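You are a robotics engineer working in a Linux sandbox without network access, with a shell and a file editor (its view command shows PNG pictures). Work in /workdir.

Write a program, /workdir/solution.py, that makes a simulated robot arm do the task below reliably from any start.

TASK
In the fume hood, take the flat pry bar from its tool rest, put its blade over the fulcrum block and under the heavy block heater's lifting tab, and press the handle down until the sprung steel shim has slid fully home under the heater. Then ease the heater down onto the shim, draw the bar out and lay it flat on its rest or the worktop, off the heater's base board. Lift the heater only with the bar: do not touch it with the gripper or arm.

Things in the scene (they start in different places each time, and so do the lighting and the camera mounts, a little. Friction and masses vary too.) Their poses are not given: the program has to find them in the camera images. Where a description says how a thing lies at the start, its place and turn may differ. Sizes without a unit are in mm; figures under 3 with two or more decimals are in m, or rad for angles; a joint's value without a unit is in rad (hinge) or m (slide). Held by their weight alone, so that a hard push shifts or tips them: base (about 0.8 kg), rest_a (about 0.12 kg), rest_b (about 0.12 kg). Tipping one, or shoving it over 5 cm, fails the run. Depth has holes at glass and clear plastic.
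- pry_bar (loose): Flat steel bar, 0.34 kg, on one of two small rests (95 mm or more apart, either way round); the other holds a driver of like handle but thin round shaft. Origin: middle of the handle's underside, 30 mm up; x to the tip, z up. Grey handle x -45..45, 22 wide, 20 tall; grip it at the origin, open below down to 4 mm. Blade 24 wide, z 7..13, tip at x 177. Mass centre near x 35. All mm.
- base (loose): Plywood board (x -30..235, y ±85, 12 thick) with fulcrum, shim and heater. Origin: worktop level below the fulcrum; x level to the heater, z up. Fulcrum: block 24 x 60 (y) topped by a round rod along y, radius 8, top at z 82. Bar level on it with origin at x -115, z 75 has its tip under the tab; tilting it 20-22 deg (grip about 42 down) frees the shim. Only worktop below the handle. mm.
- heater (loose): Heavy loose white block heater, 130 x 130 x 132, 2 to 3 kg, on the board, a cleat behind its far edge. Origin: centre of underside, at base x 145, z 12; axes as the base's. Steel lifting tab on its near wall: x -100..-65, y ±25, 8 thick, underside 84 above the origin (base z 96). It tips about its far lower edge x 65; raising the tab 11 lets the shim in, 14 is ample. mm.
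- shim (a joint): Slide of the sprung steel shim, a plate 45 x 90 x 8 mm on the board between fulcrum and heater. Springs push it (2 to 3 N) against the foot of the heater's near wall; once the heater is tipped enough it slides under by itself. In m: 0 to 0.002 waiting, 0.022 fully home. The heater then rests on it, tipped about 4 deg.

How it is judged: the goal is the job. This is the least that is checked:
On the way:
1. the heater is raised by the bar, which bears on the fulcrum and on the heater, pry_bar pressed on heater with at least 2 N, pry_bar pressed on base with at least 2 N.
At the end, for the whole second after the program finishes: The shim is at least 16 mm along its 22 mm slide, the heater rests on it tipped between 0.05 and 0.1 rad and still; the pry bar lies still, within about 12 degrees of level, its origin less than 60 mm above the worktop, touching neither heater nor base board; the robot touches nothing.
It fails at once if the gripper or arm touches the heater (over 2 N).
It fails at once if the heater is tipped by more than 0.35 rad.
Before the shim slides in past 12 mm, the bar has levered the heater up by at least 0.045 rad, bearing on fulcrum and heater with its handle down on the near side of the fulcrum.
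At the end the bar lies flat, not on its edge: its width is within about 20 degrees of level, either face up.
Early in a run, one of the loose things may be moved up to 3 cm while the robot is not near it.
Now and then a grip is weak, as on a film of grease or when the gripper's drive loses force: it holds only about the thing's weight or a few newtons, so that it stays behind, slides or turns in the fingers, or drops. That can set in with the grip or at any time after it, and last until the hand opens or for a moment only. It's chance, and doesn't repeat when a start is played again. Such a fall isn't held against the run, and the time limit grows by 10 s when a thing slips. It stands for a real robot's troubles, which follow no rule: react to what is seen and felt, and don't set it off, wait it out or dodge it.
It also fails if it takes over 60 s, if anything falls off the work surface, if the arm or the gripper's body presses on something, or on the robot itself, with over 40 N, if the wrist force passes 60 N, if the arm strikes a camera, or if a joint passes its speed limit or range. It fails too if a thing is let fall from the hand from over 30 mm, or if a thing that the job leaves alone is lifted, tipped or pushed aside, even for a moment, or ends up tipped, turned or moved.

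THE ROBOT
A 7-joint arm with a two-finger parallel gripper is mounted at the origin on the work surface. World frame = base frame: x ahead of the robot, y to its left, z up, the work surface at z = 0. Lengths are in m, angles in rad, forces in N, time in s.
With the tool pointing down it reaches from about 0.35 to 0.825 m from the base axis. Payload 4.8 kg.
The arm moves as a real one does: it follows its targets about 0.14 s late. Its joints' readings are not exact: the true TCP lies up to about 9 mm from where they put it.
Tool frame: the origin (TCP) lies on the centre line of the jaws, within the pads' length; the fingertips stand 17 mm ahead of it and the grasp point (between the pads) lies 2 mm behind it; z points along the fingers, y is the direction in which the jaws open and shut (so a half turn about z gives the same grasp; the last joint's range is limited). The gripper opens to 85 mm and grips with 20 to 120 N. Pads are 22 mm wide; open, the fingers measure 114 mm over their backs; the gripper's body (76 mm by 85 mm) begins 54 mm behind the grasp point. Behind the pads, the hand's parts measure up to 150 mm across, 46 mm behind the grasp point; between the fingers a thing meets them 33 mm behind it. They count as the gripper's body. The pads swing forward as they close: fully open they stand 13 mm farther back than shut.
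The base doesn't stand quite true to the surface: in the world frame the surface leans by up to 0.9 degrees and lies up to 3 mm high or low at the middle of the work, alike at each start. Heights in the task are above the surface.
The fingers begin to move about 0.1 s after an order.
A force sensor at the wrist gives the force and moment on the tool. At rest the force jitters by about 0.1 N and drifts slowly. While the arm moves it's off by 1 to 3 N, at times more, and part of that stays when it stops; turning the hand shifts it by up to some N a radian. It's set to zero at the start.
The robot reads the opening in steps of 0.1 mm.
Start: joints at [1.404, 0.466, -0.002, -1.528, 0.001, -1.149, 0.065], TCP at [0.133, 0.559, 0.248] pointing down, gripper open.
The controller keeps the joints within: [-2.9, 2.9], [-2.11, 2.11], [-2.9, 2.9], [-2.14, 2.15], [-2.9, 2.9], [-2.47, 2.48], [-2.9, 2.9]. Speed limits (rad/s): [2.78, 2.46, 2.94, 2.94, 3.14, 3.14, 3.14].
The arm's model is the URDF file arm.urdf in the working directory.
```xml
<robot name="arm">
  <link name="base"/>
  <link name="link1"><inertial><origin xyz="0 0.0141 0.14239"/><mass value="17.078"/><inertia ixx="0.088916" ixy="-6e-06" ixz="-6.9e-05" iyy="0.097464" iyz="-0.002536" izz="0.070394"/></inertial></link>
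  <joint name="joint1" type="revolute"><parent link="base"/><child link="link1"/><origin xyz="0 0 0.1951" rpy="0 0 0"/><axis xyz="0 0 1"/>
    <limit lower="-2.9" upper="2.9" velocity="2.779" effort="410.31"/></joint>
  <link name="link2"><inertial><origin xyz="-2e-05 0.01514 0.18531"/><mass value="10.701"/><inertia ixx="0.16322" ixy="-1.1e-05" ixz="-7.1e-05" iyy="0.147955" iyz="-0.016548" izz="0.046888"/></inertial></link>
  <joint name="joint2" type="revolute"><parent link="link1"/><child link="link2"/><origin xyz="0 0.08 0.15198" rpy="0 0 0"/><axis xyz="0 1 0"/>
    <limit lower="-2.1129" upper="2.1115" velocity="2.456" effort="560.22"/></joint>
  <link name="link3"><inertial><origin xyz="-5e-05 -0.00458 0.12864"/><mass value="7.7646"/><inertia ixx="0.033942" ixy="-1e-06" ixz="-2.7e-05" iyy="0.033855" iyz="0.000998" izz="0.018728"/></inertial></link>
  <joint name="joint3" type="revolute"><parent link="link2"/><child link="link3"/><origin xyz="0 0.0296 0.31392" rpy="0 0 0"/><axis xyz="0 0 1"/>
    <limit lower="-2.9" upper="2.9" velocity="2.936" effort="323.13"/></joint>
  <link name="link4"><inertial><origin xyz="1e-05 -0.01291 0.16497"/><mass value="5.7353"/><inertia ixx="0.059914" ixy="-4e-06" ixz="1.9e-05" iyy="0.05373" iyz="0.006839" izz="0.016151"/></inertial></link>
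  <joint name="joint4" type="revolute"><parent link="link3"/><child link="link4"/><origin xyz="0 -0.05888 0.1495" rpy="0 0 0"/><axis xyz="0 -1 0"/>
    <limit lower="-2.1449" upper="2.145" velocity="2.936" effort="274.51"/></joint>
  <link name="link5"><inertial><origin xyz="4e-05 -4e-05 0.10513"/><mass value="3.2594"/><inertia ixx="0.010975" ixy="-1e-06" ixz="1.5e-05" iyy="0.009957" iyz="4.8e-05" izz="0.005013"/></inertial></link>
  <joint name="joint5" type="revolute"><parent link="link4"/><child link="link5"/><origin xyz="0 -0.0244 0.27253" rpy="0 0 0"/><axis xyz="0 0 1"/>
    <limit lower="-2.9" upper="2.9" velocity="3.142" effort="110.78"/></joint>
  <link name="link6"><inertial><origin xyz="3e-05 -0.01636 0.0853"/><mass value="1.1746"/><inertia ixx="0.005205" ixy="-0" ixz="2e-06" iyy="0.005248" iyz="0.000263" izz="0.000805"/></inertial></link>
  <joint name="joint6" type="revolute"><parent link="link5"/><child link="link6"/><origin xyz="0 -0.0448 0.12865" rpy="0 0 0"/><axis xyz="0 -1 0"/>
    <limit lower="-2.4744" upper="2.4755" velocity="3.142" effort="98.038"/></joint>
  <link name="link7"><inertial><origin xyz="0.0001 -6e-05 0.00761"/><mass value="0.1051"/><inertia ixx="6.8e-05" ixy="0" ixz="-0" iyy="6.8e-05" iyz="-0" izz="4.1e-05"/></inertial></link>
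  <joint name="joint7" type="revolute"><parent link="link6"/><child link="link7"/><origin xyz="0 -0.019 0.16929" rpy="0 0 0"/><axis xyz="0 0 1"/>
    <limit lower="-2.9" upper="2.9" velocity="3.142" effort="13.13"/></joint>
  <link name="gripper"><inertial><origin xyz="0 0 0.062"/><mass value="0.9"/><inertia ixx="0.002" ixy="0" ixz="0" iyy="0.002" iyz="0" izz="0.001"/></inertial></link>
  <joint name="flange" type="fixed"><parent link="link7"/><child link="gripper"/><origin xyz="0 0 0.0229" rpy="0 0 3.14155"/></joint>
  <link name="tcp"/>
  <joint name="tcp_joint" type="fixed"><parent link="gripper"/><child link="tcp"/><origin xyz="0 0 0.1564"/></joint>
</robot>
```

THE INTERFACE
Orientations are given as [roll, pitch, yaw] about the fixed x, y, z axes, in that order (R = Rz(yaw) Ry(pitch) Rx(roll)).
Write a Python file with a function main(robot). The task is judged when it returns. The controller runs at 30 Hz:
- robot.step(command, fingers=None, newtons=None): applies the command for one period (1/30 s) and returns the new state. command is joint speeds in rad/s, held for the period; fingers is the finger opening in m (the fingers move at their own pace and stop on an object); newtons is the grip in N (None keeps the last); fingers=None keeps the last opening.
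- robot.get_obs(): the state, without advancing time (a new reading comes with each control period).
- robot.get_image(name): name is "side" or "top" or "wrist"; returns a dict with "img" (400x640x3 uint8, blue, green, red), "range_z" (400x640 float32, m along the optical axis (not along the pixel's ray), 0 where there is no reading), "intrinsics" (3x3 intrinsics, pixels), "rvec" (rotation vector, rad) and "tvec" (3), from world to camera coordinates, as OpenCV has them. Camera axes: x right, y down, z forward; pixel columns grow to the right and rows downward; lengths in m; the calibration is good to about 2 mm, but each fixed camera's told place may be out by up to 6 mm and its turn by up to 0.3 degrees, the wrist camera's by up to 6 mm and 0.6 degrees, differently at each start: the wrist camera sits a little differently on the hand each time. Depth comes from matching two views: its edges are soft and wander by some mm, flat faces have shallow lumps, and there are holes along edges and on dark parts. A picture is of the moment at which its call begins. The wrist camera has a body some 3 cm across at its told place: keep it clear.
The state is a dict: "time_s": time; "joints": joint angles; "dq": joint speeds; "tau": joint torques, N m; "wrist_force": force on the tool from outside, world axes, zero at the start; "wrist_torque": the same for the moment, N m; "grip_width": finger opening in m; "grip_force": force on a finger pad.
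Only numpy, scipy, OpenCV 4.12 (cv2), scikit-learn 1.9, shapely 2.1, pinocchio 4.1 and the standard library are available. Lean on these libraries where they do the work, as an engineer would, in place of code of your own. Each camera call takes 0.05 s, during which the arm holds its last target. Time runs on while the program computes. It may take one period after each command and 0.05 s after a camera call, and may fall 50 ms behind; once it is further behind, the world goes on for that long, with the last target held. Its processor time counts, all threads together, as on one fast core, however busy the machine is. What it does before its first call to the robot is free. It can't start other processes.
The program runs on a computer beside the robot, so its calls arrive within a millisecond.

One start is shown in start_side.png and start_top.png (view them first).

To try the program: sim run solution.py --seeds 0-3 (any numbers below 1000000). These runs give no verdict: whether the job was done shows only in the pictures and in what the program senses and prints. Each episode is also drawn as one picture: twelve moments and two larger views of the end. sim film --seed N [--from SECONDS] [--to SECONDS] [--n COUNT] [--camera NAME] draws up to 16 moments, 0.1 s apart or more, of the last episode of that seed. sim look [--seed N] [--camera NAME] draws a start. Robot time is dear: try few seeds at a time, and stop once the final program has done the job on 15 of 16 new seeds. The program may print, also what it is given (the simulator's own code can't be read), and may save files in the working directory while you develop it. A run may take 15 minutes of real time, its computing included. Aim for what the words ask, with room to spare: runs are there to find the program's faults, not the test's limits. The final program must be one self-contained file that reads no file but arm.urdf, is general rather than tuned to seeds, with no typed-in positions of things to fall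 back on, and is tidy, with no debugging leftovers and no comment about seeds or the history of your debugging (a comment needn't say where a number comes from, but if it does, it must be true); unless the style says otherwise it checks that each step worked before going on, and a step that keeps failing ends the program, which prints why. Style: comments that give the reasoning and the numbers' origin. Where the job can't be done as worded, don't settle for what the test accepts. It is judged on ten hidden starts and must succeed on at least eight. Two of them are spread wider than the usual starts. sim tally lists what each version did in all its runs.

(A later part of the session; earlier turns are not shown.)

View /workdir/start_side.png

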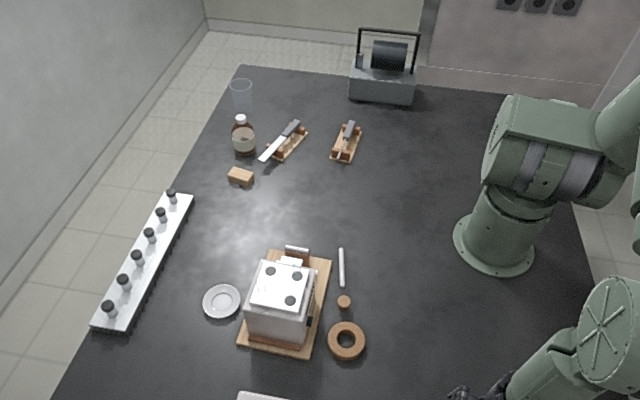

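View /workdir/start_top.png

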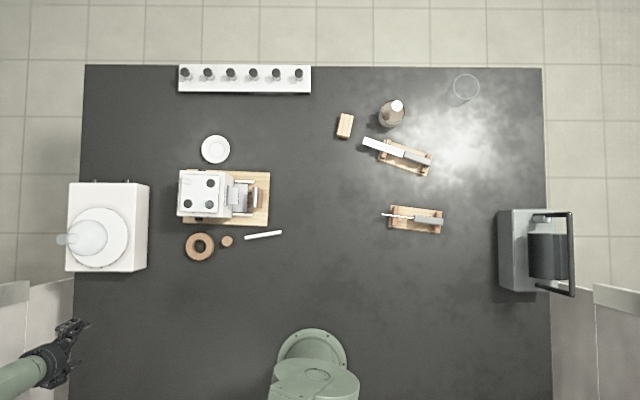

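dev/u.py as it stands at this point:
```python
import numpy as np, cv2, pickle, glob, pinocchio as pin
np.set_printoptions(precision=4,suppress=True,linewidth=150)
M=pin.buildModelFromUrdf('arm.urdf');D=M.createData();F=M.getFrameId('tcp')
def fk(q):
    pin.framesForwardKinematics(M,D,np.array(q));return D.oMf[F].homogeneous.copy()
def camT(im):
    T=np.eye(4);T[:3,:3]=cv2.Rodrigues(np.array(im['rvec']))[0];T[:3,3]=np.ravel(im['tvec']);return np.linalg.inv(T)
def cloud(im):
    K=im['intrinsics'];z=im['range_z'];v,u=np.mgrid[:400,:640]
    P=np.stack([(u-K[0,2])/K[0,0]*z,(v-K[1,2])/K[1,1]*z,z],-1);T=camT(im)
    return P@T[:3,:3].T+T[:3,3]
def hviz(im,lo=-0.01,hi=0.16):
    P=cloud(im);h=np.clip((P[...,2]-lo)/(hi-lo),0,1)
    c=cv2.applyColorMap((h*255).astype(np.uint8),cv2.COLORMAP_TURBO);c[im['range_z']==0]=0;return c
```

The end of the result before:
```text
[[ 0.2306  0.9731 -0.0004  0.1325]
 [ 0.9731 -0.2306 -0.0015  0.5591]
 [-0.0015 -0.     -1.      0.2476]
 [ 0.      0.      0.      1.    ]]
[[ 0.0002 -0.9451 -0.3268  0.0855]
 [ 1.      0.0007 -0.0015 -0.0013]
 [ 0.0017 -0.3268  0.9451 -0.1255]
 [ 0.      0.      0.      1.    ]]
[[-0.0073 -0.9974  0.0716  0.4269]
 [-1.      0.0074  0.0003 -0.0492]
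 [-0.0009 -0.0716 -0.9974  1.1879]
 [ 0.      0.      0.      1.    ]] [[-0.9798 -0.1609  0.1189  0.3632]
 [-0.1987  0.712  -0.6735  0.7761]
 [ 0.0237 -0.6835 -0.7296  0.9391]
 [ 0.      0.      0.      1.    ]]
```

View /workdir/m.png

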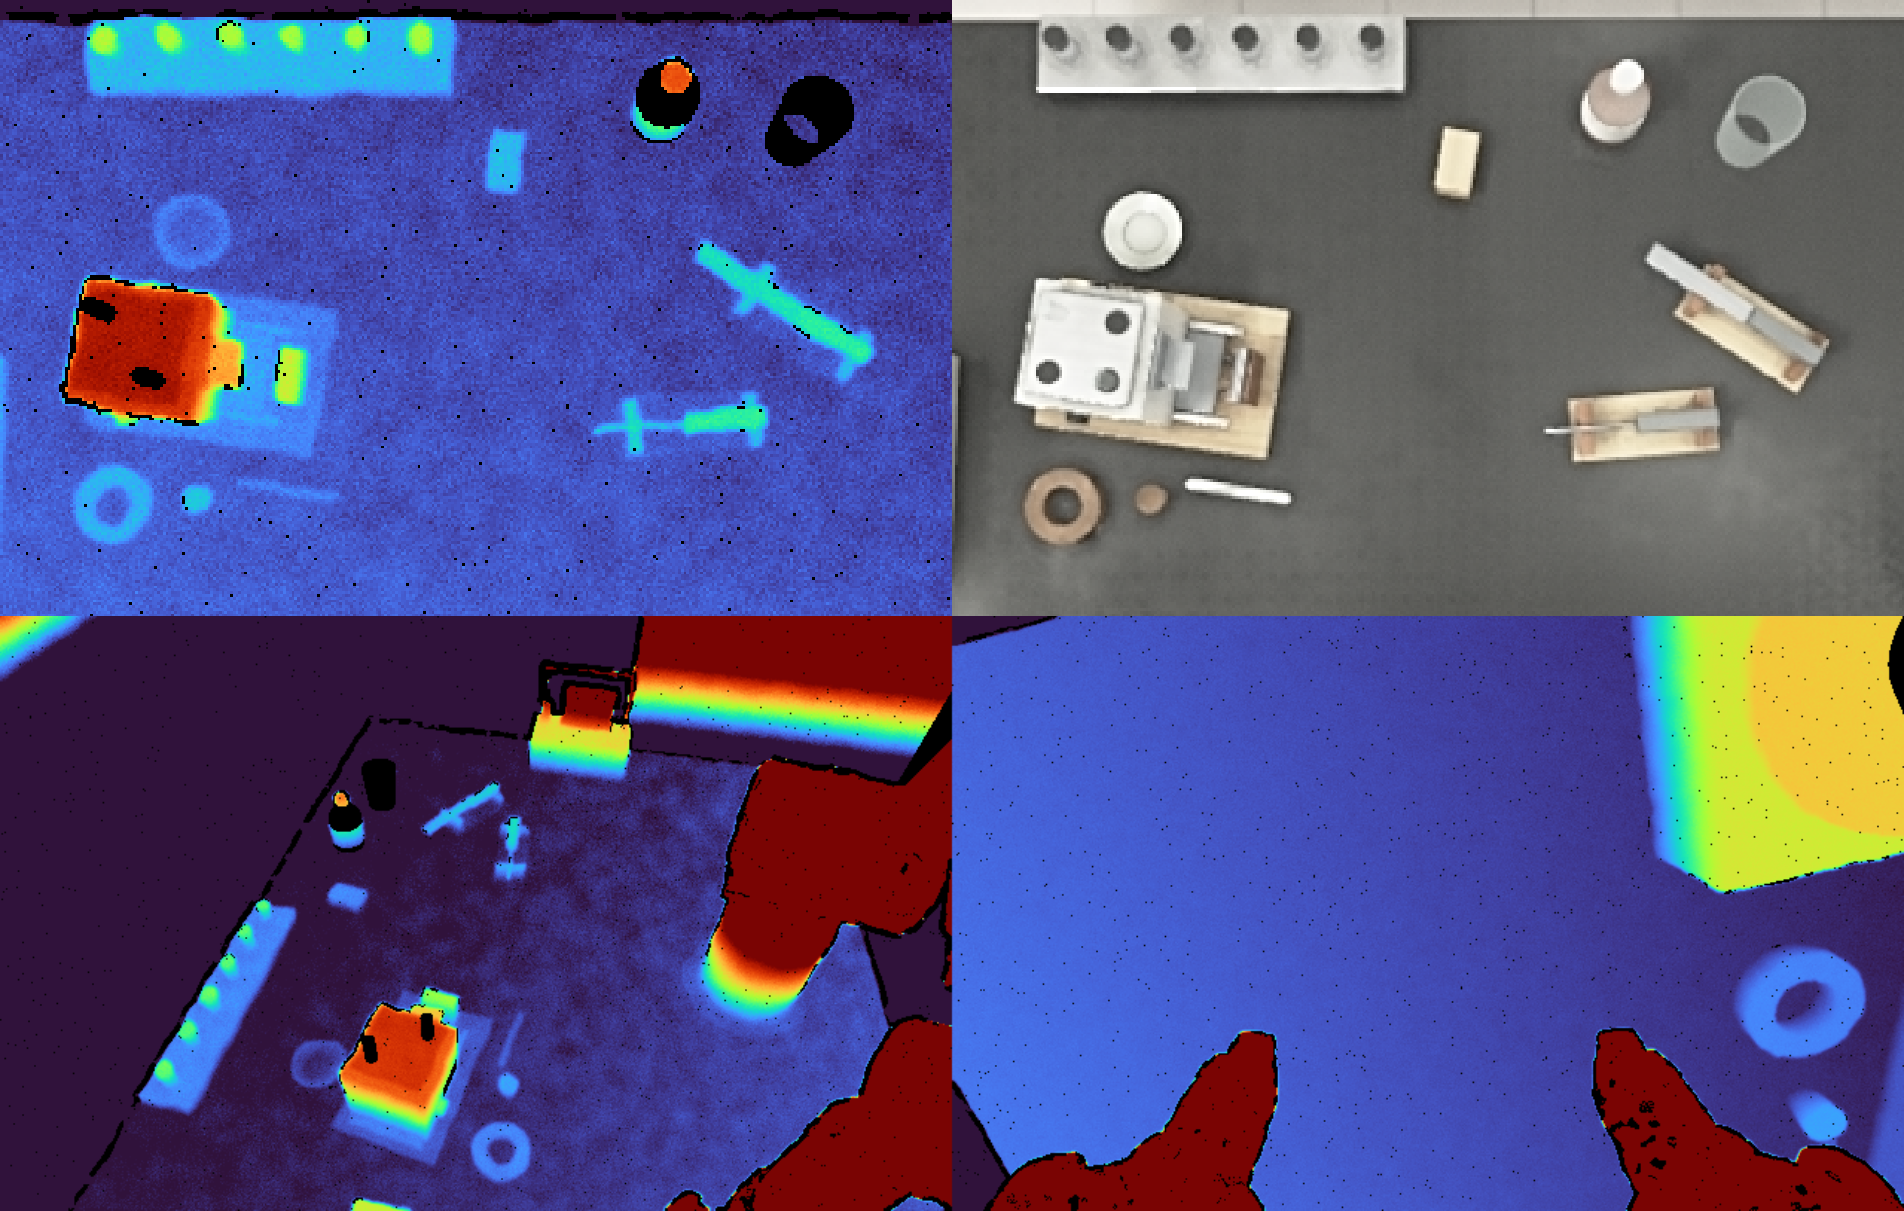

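```bash
cd /workdir; cat > dev/t1.py <<'E'
import sys;sys.path.insert(0,'dev')
from u import *
for f in sorted(glob.glob('data/s*')):
    d=pickle.load(open(f,'rb'))
    P=cloud(d['top']);ok=d['top']['range_z']>0
    for name,(x0,x1,y0,y1) in dict(flask=(.25,.7,.4,.75),right=(.2,.6,-.8,-.5),back=(.7,1,-.7,.7),heater=(.4,.7,.1,.38)).items():
        m=ok&(P[...,0]>x0)&(P[...,0]<x1)&(P[...,1]>y0)&(P[...,1]<y1)&(P[...,2]>.03);Q=P[m];print(name,Q.min(0),Q.max(0),np.median(Q,0))
    m=ok&(P[...,0]>.3)&(P[...,0]<.72)&(P[...,1]>-.45)&(P[...,1]<0)&(P[...,2]>.025);print(P[m].mean(0))
    m=ok&(P[...,0]>.3)&(P[...,0]<.72)&(P[...,1]>-.45)&(P[...,1]<.4)&(abs(P[...,2])<.012);Q=P[m]
    A=np.c_[Q[:,:2]-[.55,0],np.ones(len(Q))];c=np.linalg.lstsq(A,Q[:,2],rcond=None)[0];print('plane',c,np.std(A@c-Q[:,2]))
    w=d['wrist'];P=cloud(w);T=np.linalg.inv(fk(d['obs']['joints']));Q=P@T[:3,:3].T+T[:3,3]
    Q=Q[(w['range_z']>0)&(w['range_z']<.2)]
    for s in (1,-1):
        q=Q[Q[:,1]*s>0];print(len(q),q.min(0),q.max(0))
E
python dev/t1.py; sim look --seed 0 --camera side;  sim look --seed 0 --camera front
```

```text
flask [0.2883 0.4001 0.03  ] [0.642  0.7484 0.1255] [0.4501 0.5744 0.0982]
right [ 0.2336 -0.7959  0.03  ] [ 0.4893 -0.5791  0.262 ] [ 0.3651 -0.6158  0.1113]
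back [ 0.7417 -0.2501  0.03  ] [0.9404 0.4267 0.1334] [0.891  0.2105 0.0338]
heater [0.4003 0.1722 0.03  ] [0.6356 0.3799 0.1577] [0.5399 0.2921 0.1409]
[ 0.5496 -0.3191  0.0422]
plane [-0.0093  0.0043  0.0045] 0.002631847023978953
10703 [-0.0655  0.0299 -0.0616] [0.0164 0.1307 0.0484]
9976 [-0.0502 -0.1031 -0.0616] [ 0.0163 -0.0262  0.042 ]
flask [0.2784 0.5212 0.03  ] [0.5643 0.7452 0.116 ] [0.4393 0.5838 0.0958]
right [ 0.2268 -0.7341  0.03  ] [ 0.4835 -0.5697  0.2563] [ 0.3577 -0.6101  0.1049]
back [ 0.7005 -0.2989  0.03  ] [0.9293 0.4321 0.1281] [0.8843 0.2535 0.0413]
heater [0.4077 0.1    0.0302] [0.5725 0.2661 0.1524] [0.4849 0.1645 0.1426]
[ 0.5874 -0.2011  0.0385]
plane [-0.0094  0.0089  0.0003] 0.0032985732890977366
10656 [-0.0543  0.0219 -0.0635] [0.0182 0.1324 0.0472]
10397 [-0.0644 -0.1187 -0.0625] [ 0.0178 -0.0308  0.0459]
picture: /workdir/pics/look_13.png
refused: cameras: side, top, wrist
```

```bash
cd /workdir; cat > dev/cap2.py <<'E'
import numpy as np, pickle, os, time, cv2, pinocchio as pin
from scipy.spatial.transform import Rotation as Rot, Slerp
from scipy import ndimage as ndi
M=pin.buildModelFromUrdf('arm.urdf');D=M.createData();F=M.getFrameId('tcp')
def fk(q):
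    pin.framesForwardKinematics(M,D,np.array(q));return D.oMf[F].homogeneous.copy()
def camT(im):
    T=np.eye(4);T[:3,:3]=cv2.Rodrigues(np.array(im['rvec']))[0];T[:3,3]=np.ravel(im['tvec']);return np.linalg.inv(T)
def cloud(im):
    K=im['intrinsics'];z=im['range_z'];v,u=np.mgrid[:400,:640]
    P=np.stack([(u-K[0,2])/K[0,0]*z,(v-K[1,2])/K[1,1]*z,z],-1);T=camT(im)
    return P@T[:3,:3].T+T[:3,3]
def ik(T,q):
    q=q.copy()
    for _ in range(4):
        C=fk(q);e=np.r_[T[:3,3]-C[:3,3],pin.log3(T[:3,:3]@C[:3,:3].T)]
        J=pin.computeFrameJacobian(M,D,q,F,pin.LOCAL_WORLD_ALIGNED)
        q+=J.T@np.linalg.solve(J@J.T+1e-6*np.eye(6),e)
    return q
def pose(p,yaw,pitch=0):
    T=np.eye(4);T[:3,:3]=Rot.from_euler('ZYX',[yaw,-pitch,np.pi]).as_matrix();T[:3,3]=p;return T
def main(robot):
    o=robot.get_obs();S={'q':np.array(o['joints'])};log=[]
    def move(T,t,hold=10):
        A=fk(S['q']);sl=Slerp([0,1],Rot.from_matrix([A[:3,:3],T[:3,:3]]));n=int(t*30)
        for i in range(1,n+1+hold):
            s=min(i/n,1);s=s**3*(10-15*s+6*s*s);B=np.eye(4);B[:3,:3]=sl(min(s,1)).as_matrix();B[:3,3]=A[:3,3]+s*(T[:3,3]-A[:3,3])
            q=ik(B,S['q']);o=robot.step((q-S['q'])*30);S['q']=q;log.append((o,q))
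    d={n:robot.get_image(n) for n in ("top","side","wrist")};d['obs']=o
    P=cloud(d['top']);ok=(d['top']['range_z']>0)&(P[...,0]>.3)&(P[...,0]<.76)&(abs(P[...,1])<.5)
    def big(m):
        l,n=ndi.label(m);return l==np.argmax(np.bincount(l.ravel())[1:])+1
    h=P[big(ok&(P[...,2]>.13))].mean(0)
    r=np.linalg.norm(P[...,:2]-h[:2],axis=-1)
    f=P[big(ok&(P[...,2]>.06)&(P[...,2]<.09)&(r>.125)&(r<.18))].mean(0)
    yaw=np.arctan2(*(h-f)[1::-1]);ex=np.array([np.cos(yaw),np.sin(yaw),0]);f[2]=0
    Q=P[big(ok&(P[...,2]>.028)&(P[...,2]<.06)&(P[...,1]<-.03)&(r>.2))];c=Q.mean(0);u=np.linalg.svd(Q[:,:2]-c[:2],full_matrices=False)[2][0];u*=np.sign(u[1]);by=np.arctan2(u[1],u[0]);c[2]=0
    eb=np.r_[u,0]
    views=[]
    def snap(name):
        views.append((name,robot.get_image('wrist'),robot.get_obs()))
    move(pose([.27,.36,.33],1.4),1.2,0)
    move(pose(f-.03*ex+[0,0,.215],yaw,.35),1.6);snap('base')
    move(pose(f+.03*ex+[0,0,.26],yaw,.0),1.);snap('base2')
    move(pose(c-.03*eb+[0,0,.17],by,.3),1.8);snap('bar')
    move(pose(c-.06*eb+[0,0,.11],by,0),1.);snap('bar2')
    d['views']=views;d['log']=log;d['top2']=robot.get_image('top');d['f']=(f,yaw,c,by)
    pickle.dump(d,open(f'data/v{time.time():.3f}_{os.getpid()}.pkl','wb'))
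    print(f,yaw,c,by,S['q'])
E
sim run dev/cap2.py --seeds 0-3; python -c "
import sys;sys.path.insert(0,'dev')
from u import *
d=pickle.load(open(sorted(glob.glob('data/v*'))[0],'rb'))
v=d['views']
cv2.imwrite('m.png',np.vstack([np.hstack([i[1]['img'],hviz(i[1])]) for i in v]))
"
```

View /workdir/m.png

```text
seed 0: ran (9.63 s)
  peaks (forces smoothed over 0.04 s; joint_speed as a share of its limit): {'wrist_N': 1.41, 'joint_speed': 0.52}
  printed:
    [0.52345188 0.1826219  0.        ] 1.4129826180359273 [ 0.59948082 -0.36072739  0.        ] 0.9694418160404029 [-0.41759529  0.9565163  -0.32743008 -1.11653684  0.29741885 -1.11253199
     -1.71509288]
seed 1: ran (9.63 s)
  peaks (forces smoothed over 0.04 s; joint_speed as a share of its limit): {'wrist_N': 1.31, 'joint_speed': 0.75}
  printed:
    [0.50607705 0.02206735 0.        ] 1.7240837406098852 [ 0.54398264 -0.18085447  0.        ] 1.7721181165865958 [-0.14778669  0.78859885 -0.32474852 -1.45098147  0.28237093 -0.94810884
     -2.3204677 ]
seed 2: ran (9.63 s)
  peaks (forces smoothed over 0.04 s; joint_speed as a share of its limit): {'wrist_N': 1.31, 'joint_speed': 0.56}
  printed:
    [0.55302228 0.13329576 0.        ] 1.510788702575765 [ 0.59729398 -0.21410708  0.        ] 1.8219441087400599 [-0.25075336  0.85616701 -0.20429033 -1.26835194  0.17921008 -1.03460785
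     -2.29988464]
seed 3: ran (9.63 s)
  peaks (forces smoothed over 0.04 s; joint_speed as a share of its limit): {'wrist_N': 1.31, 'joint_speed': 0.7}
  printed:
    [0.62727847 0.09544329 0.        ] 1.9551596838559175 [ 0.52127553 -0.33069333  0.        ] 1.6003084483130547 [-0.42495204  0.85559839 -0.28725245 -1.30208882  0.25384191 -1.01931329
     -2.35168091]
seed 0 drawn, picture: /workdir/pics/film_6_0.png
seed 1 drawn, picture: /workdir/pics/film_6_1.png
seed 2 drawn, picture: /workdir/pics/film_6_2.png
seed 3 drawn, picture: /workdir/pics/film_6_3.png
4 run
```

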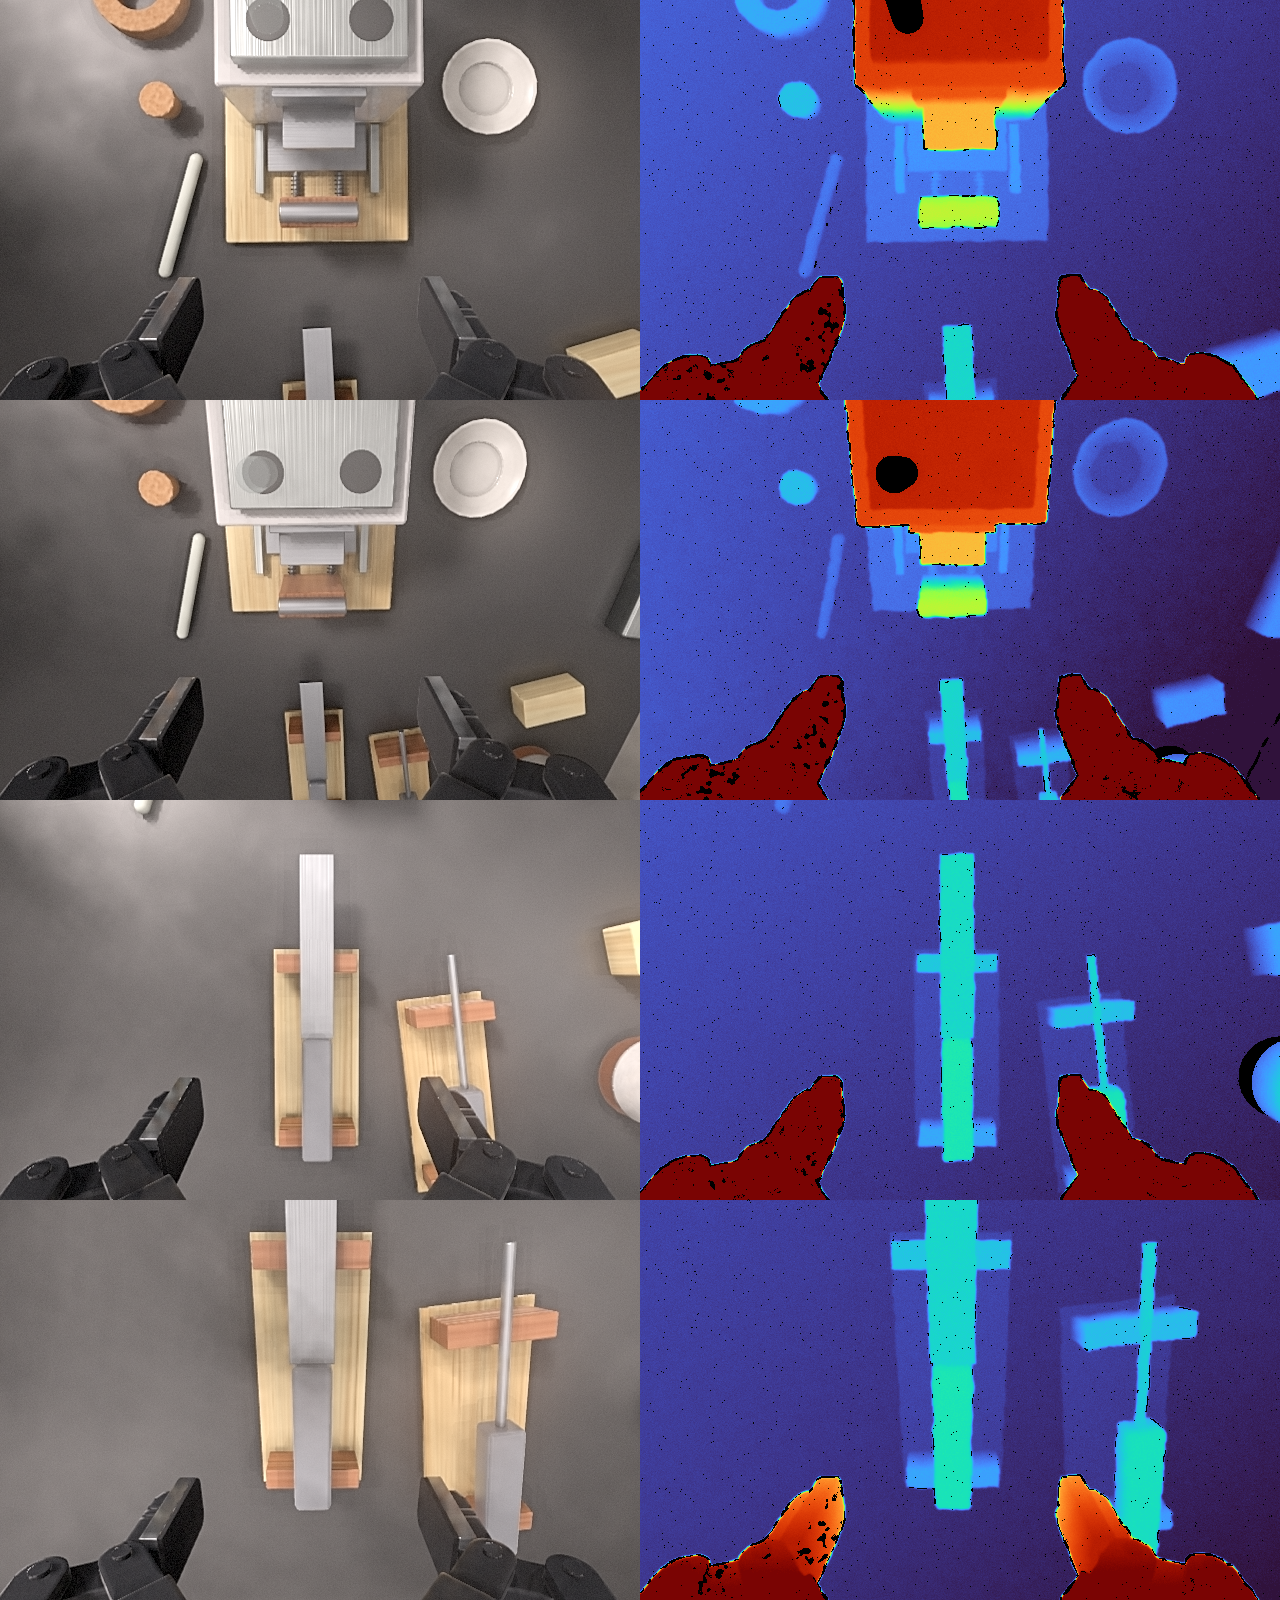

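```bash
cd /workdir; cat > dev/t2.py <<'E'
import sys;sys.path.insert(0,'dev')
from u import *
def plane(P):
    Q=P[abs(P[:,2])<.02][::7]
    for t in (.02,.006,.003,.002,.0015):
        A=np.c_[Q[:,:2],np.ones(len(Q))]
        if t==.02: c=np.array([0,0,np.percentile(Q[:,2],40)])
        m=abs(A@c-Q[:,2])<t;c=np.linalg.lstsq(A[m],Q[m,2],rcond=None)[0]
    return c,np.std((A@c-Q[:,2])[m])
def scat(X,Y,xr,yr,s=4):
    im=np.full((int((yr[1]-yr[0])*s),int((xr[1]-xr[0])*s),3),255,np.uint8)
    for x in range(xr[0],xr[1],10): im[:,int((x-xr[0])*s)]=150 if x%50==0 else 225
    for y in range(yr[0]+10,yr[1],10): im[int((yr[1]-y)*s)]=150 if y%50==0 else 225
    u=((X-xr[0])*s).astype(int);v=((yr[1]-Y)*s).astype(int);m=(u>=0)&(u<im.shape[1])&(v>=0)&(v<im.shape[0]);im[v[m],u[m]]=(200,0,0);return im
out=[]
for k,fn in enumerate(sorted(glob.glob('data/v*'))):
    d=pickle.load(open(fn,'rb'));f,yaw,c,by=d['f'];row=[]
    for n,im,o in d['views']:
        P=cloud(im)[im['range_z']>0];pl,s=plane(P);p,a=(f,yaw) if 'base' in n else (c,by)
        print(n,pl[:2],pl@[p[0],p[1],1],s)
        P[:,2]-=P[:,:2]@pl[:2]+pl[2]
        R=np.array([[np.cos(a),-np.sin(a),0],[np.sin(a),np.cos(a),0],[0,0,1]]);Q=(P-p)@R*1000
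        if n=='base':
            m=abs(Q[:,1])<10;m2=abs(abs(Q[:,1])-37)<3;row.append(np.minimum(scat(Q[m,0],Q[m,2],(-50,150),(-10,160)),scat(Q[m2,0],Q[m2,2],(-50,150),(-10,160))[...,::-1]))
        if n=='bar':
            m=abs(Q[:,1])<22;row.append(scat(Q[m,0],Q[m,2],(-130,140),(-10,160)))
    out.append(np.hstack(row))
    w=d['wrist'];P=cloud(w);T=np.linalg.inv(fk(d['obs']['joints']));Q=(P@T[:3,:3].T+T[:3,3])[(w['range_z']>0)&(w['range_z']<.19)]*1000
    m=Q[:,0]>0
    if k==0:fi=[]
    fi.append(np.hstack([scat(Q[m,1],-Q[m,2],(-70,70),(-20,50),5),scat(Q[:,1],Q[:,0],(-70,70),(-40,30),5)]))
cv2.imwrite('m.png',np.vstack(out[:2]));cv2.imwrite('w.png',np.vstack(fi))
L=d['log']
for o,q in L[::8]: print(round(o['time_s'],2),o['wrist_force'],o['wrist_torque'],(fk(o['joints'])-fk(q))[:3,3]*1000)
E
python dev/t2.py
```

View /workdir/m.png

View /workdir/w.png

View /workdir/pics/film_6_0.png

```text
base [-0.0207  0.0106] 0.0005673478419718162 0.0006703748135569444
base2 [-0.0241  0.0065] -0.000893480715854952 0.0006766503364006249
bar [-0.0172  0.0124] -0.0008181052077839389 0.0006516739929863967
bar2 [-0.0185  0.0117] -0.0018823719039502088 0.0006047165009903996
base [-0.0301  0.0105] -0.0023842205877797323 0.0006669399116375371
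base2 [-0.0326  0.0072] -0.003199872041246995 0.0006785174144596281
bar [-0.0196  0.021 ] -0.0045495448463266554 0.0006468687225066907
bar2 [-0.021   0.0211] -0.004670870856012654 0.0006057441763611806
base [-0.0245  0.0081] -0.00047268808348402934 0.000664281847364343
base2 [-0.0261  0.0049] -0.003198002027349692 0.0006825574412910173
bar [-0.0174  0.0137] -0.0008907373398877212 0.0006490978762043744
bar2 [-0.0181  0.0134] -0.0022575660771817167 0.0006054308230846044
base [-0.0184  0.0125] -0.002787287691569742 0.0006738627564283575
base2 [-0.0184  0.0088] -0.003536796256423437 0.0006827165402409754
bar [-0.0128  0.0168] -0.004149097626446364 0.0006545613331051203
bar2 [-0.0118  0.0167] -0.004416125922343029 0.0006128268160851358
0.18 [-0.0524 -0.097   0.0693] [-0.0048  0.0013  0.0009] [-0.0206  0.0299 -0.019 ]
0.45 [-0.5547  0.8145 -0.4421] [0.0714 0.0588 0.0049] [-12.8077  19.2272  -6.1128]
0.72 [0.453  0.4557 0.6911] [0.0338 0.0188 0.0041] [-26.3366  40.9487 -16.559 ]
0.98 [-0.3184 -0.108   1.7058] [-0.0281 -0.0103 -0.0072] [-23.1925  37.9453 -10.9416]
1.25 [ 0.5886 -1.1442 -0.169 ] [-0.0633 -0.0286 -0.001 ] [-4.9621 12.0048  1.1002]
1.52 [ 0.5438 -0.0538 -0.172 ] [ 0.0017 -0.0016 -0.0043] [-2.2101  3.832   4.2851]
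1.78 [-0.5208  0.8455 -0.3978] [ 0.0349  0.0448 -0.0033] [-22.5567  20.0203   8.8223]
2.05 [-0.1138 -0.444   0.4102] [-0.0185  0.0218  0.0036] [-42.0567  37.743   17.9048]
2.32 [ 0.1684  0.3835 -0.9362] [-0.1055  0.0366  0.0014] [-51.472   38.0476  17.407 ]
2.58 [ 0.3255 -0.1029  0.0852] [-0.2156 -0.0259 -0.008 ] [-33.8742  20.4711   7.7138]
2.85 [-0.0912 -0.3448 -0.7303] [-0.2583 -0.0285 -0.0198] [-12.6681   0.0057  -4.353 ]
3.12 [ 0.3647  0.0785 -0.0155] [-0.1994  0.0002 -0.0071] [-2.1163 -1.2341 -2.4145]
3.43 [ 0.3931 -0.1669  0.0171] [-0.2114  0.016   0.0014] [-0.0352 -0.3896  0.4656]
3.7 [ 0.079  -1.299  -0.1296] [-0.2408  0.0254 -0.003 ] [-0.5537 -8.6542 -7.9506]
3.97 [ 0.7012  0.3148 -0.4673] [-0.1162  0.0224  0.0125] [ -1.2384 -12.2387  -8.9125]
4.23 [0.0168 0.6667 0.4871] [0.0172 0.0112 0.0055] [-0.0341  1.1306  1.6806]
4.5 [-0.3223  0.7173  0.3596] [ 0.0044 -0.0007  0.0115] [0.1264 2.052  1.3789]
4.82 [0.4738 0.1818 0.1445] [0.0014 0.0063 0.0029] [0.1774 0.6406 1.6383]
5.08 [-0.1419  0.892  -0.9963] [0.0696 0.0401 0.0003] [-0.9932 18.1147  6.3059]
5.35 [-0.1906  1.0472 -0.7775] [ 0.0294 -0.0114  0.0001] [-2.2375 39.3464 10.8204]
5.62 [-0.1635  0.4211  0.6042] [-0.0286 -0.0178  0.0017] [-5.7813 52.9628 17.5638]
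5.88 [ 1.0806 -2.3365  0.1879] [-0.125  -0.026   0.0109] [-8.5671 47.3535 14.4912]
6.15 [-0.1405  0.5212 -0.4855] [-0.2097 -0.0433  0.0017] [-6.4756 28.044   6.1436]
6.42 [-0.0981 -0.667  -0.6125] [-0.2442 -0.0594  0.0019] [-3.1623  4.5179 -1.8722]
6.68 [-0.0502  0.2245 -0.3502] [-0.1793 -0.0534  0.0015] [-0.3842  0.4579 -0.945 ]
7.0 [ 0.4014 -0.0359  0.0984] [-0.1826 -0.0561 -0.0039] [0.3575 0.9778 0.8068]
7.27 [ 0.409  -0.8498  1.4851] [-0.1713 -0.0744 -0.0055] [ 3.8088  1.1421 13.7254]
7.53 [ 0.4564 -0.3305  0.3671] [-0.0829 -0.0171 -0.0115] [ 2.301   3.3877 18.3772]
7.8 [-0.3611  0.2386 -0.0363] [-0.0053 -0.005   0.0064] [ 3.6137  1.2627 12.7556]
8.07 [-0.1744  0.6404  0.6772] [0.0082 0.0003 0.0078] [ 2.746  -0.9329  4.7136]
```

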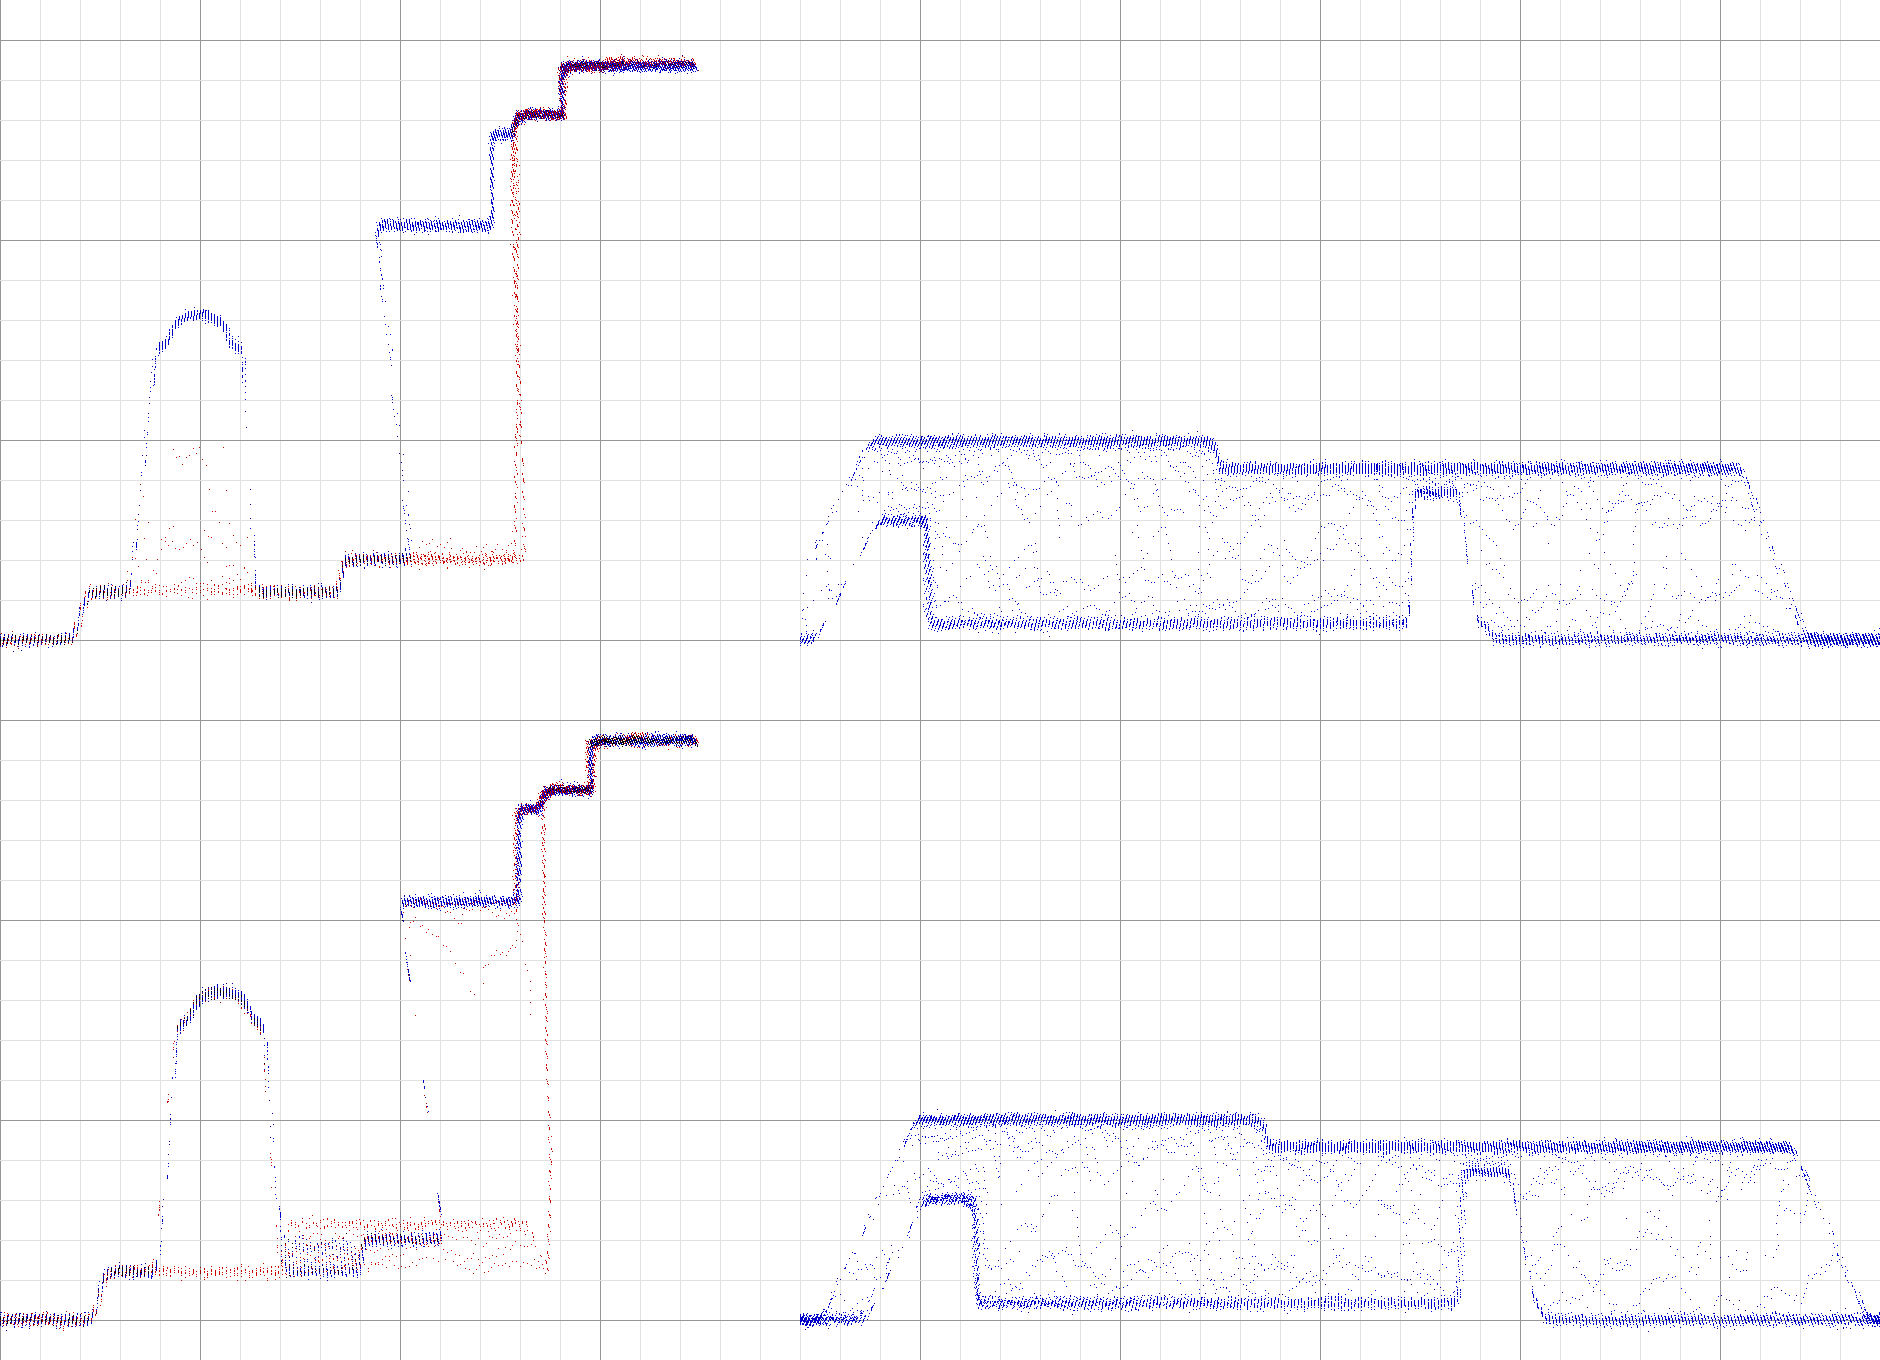

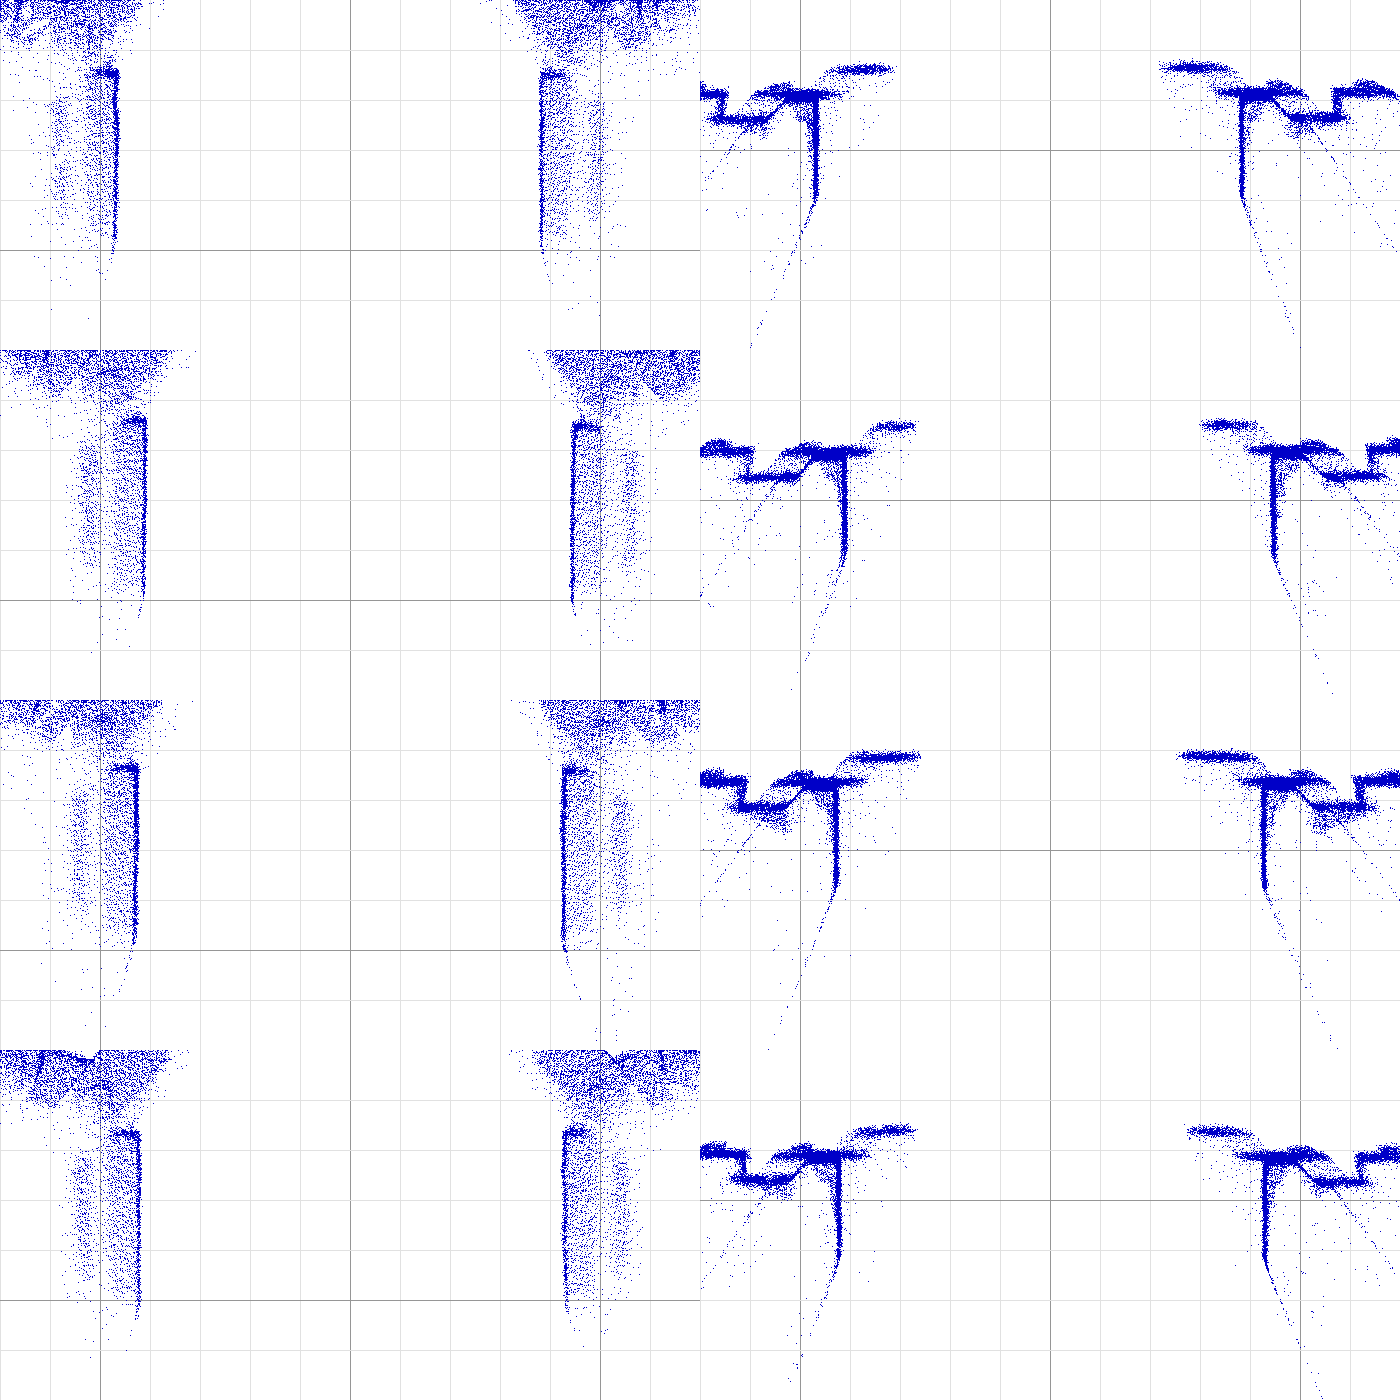

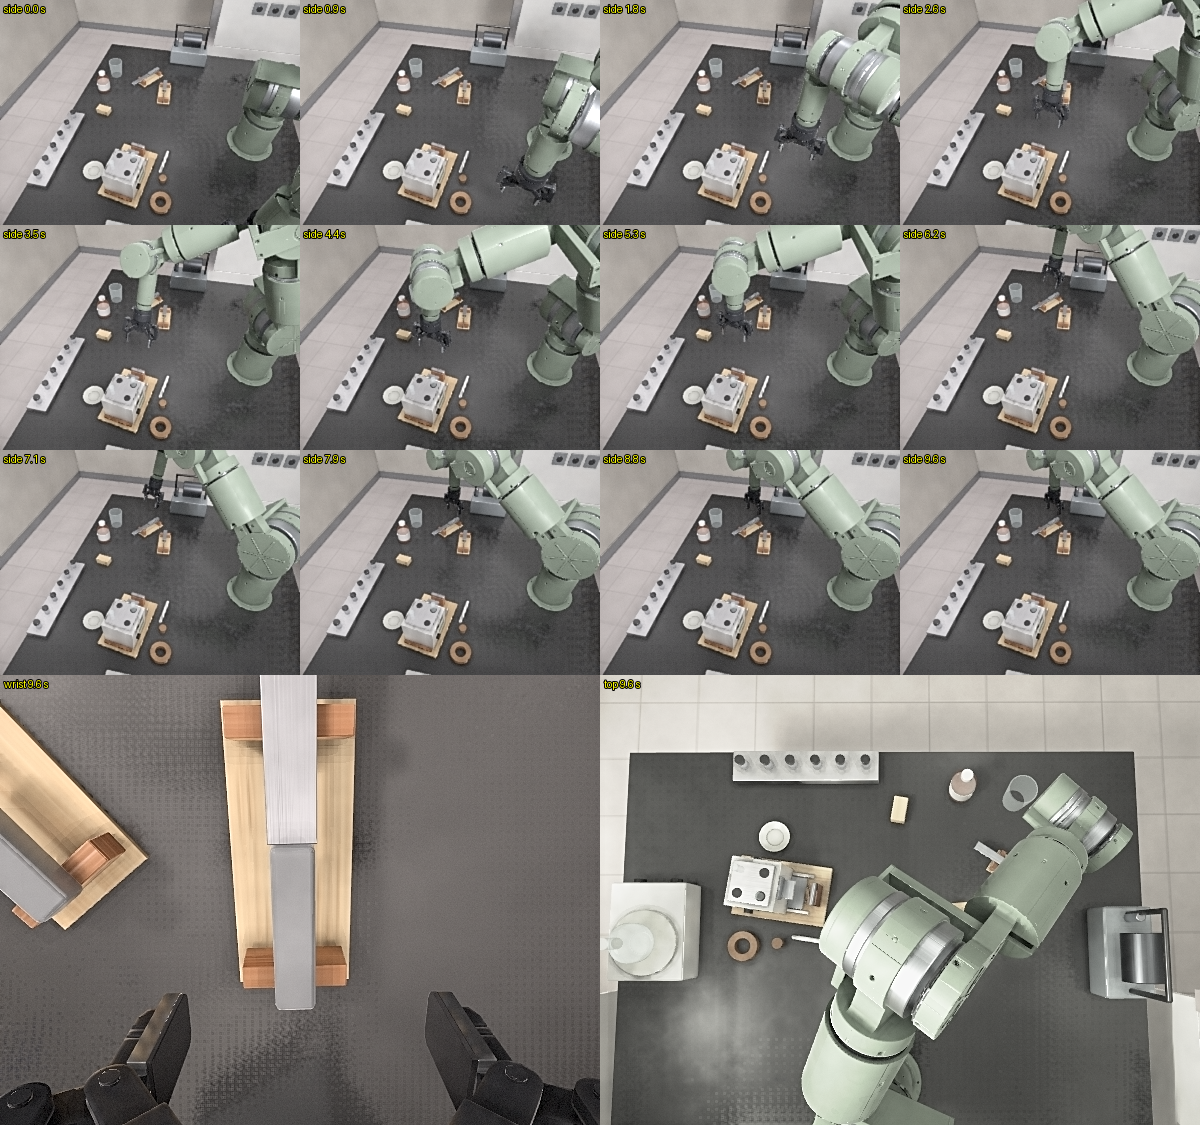

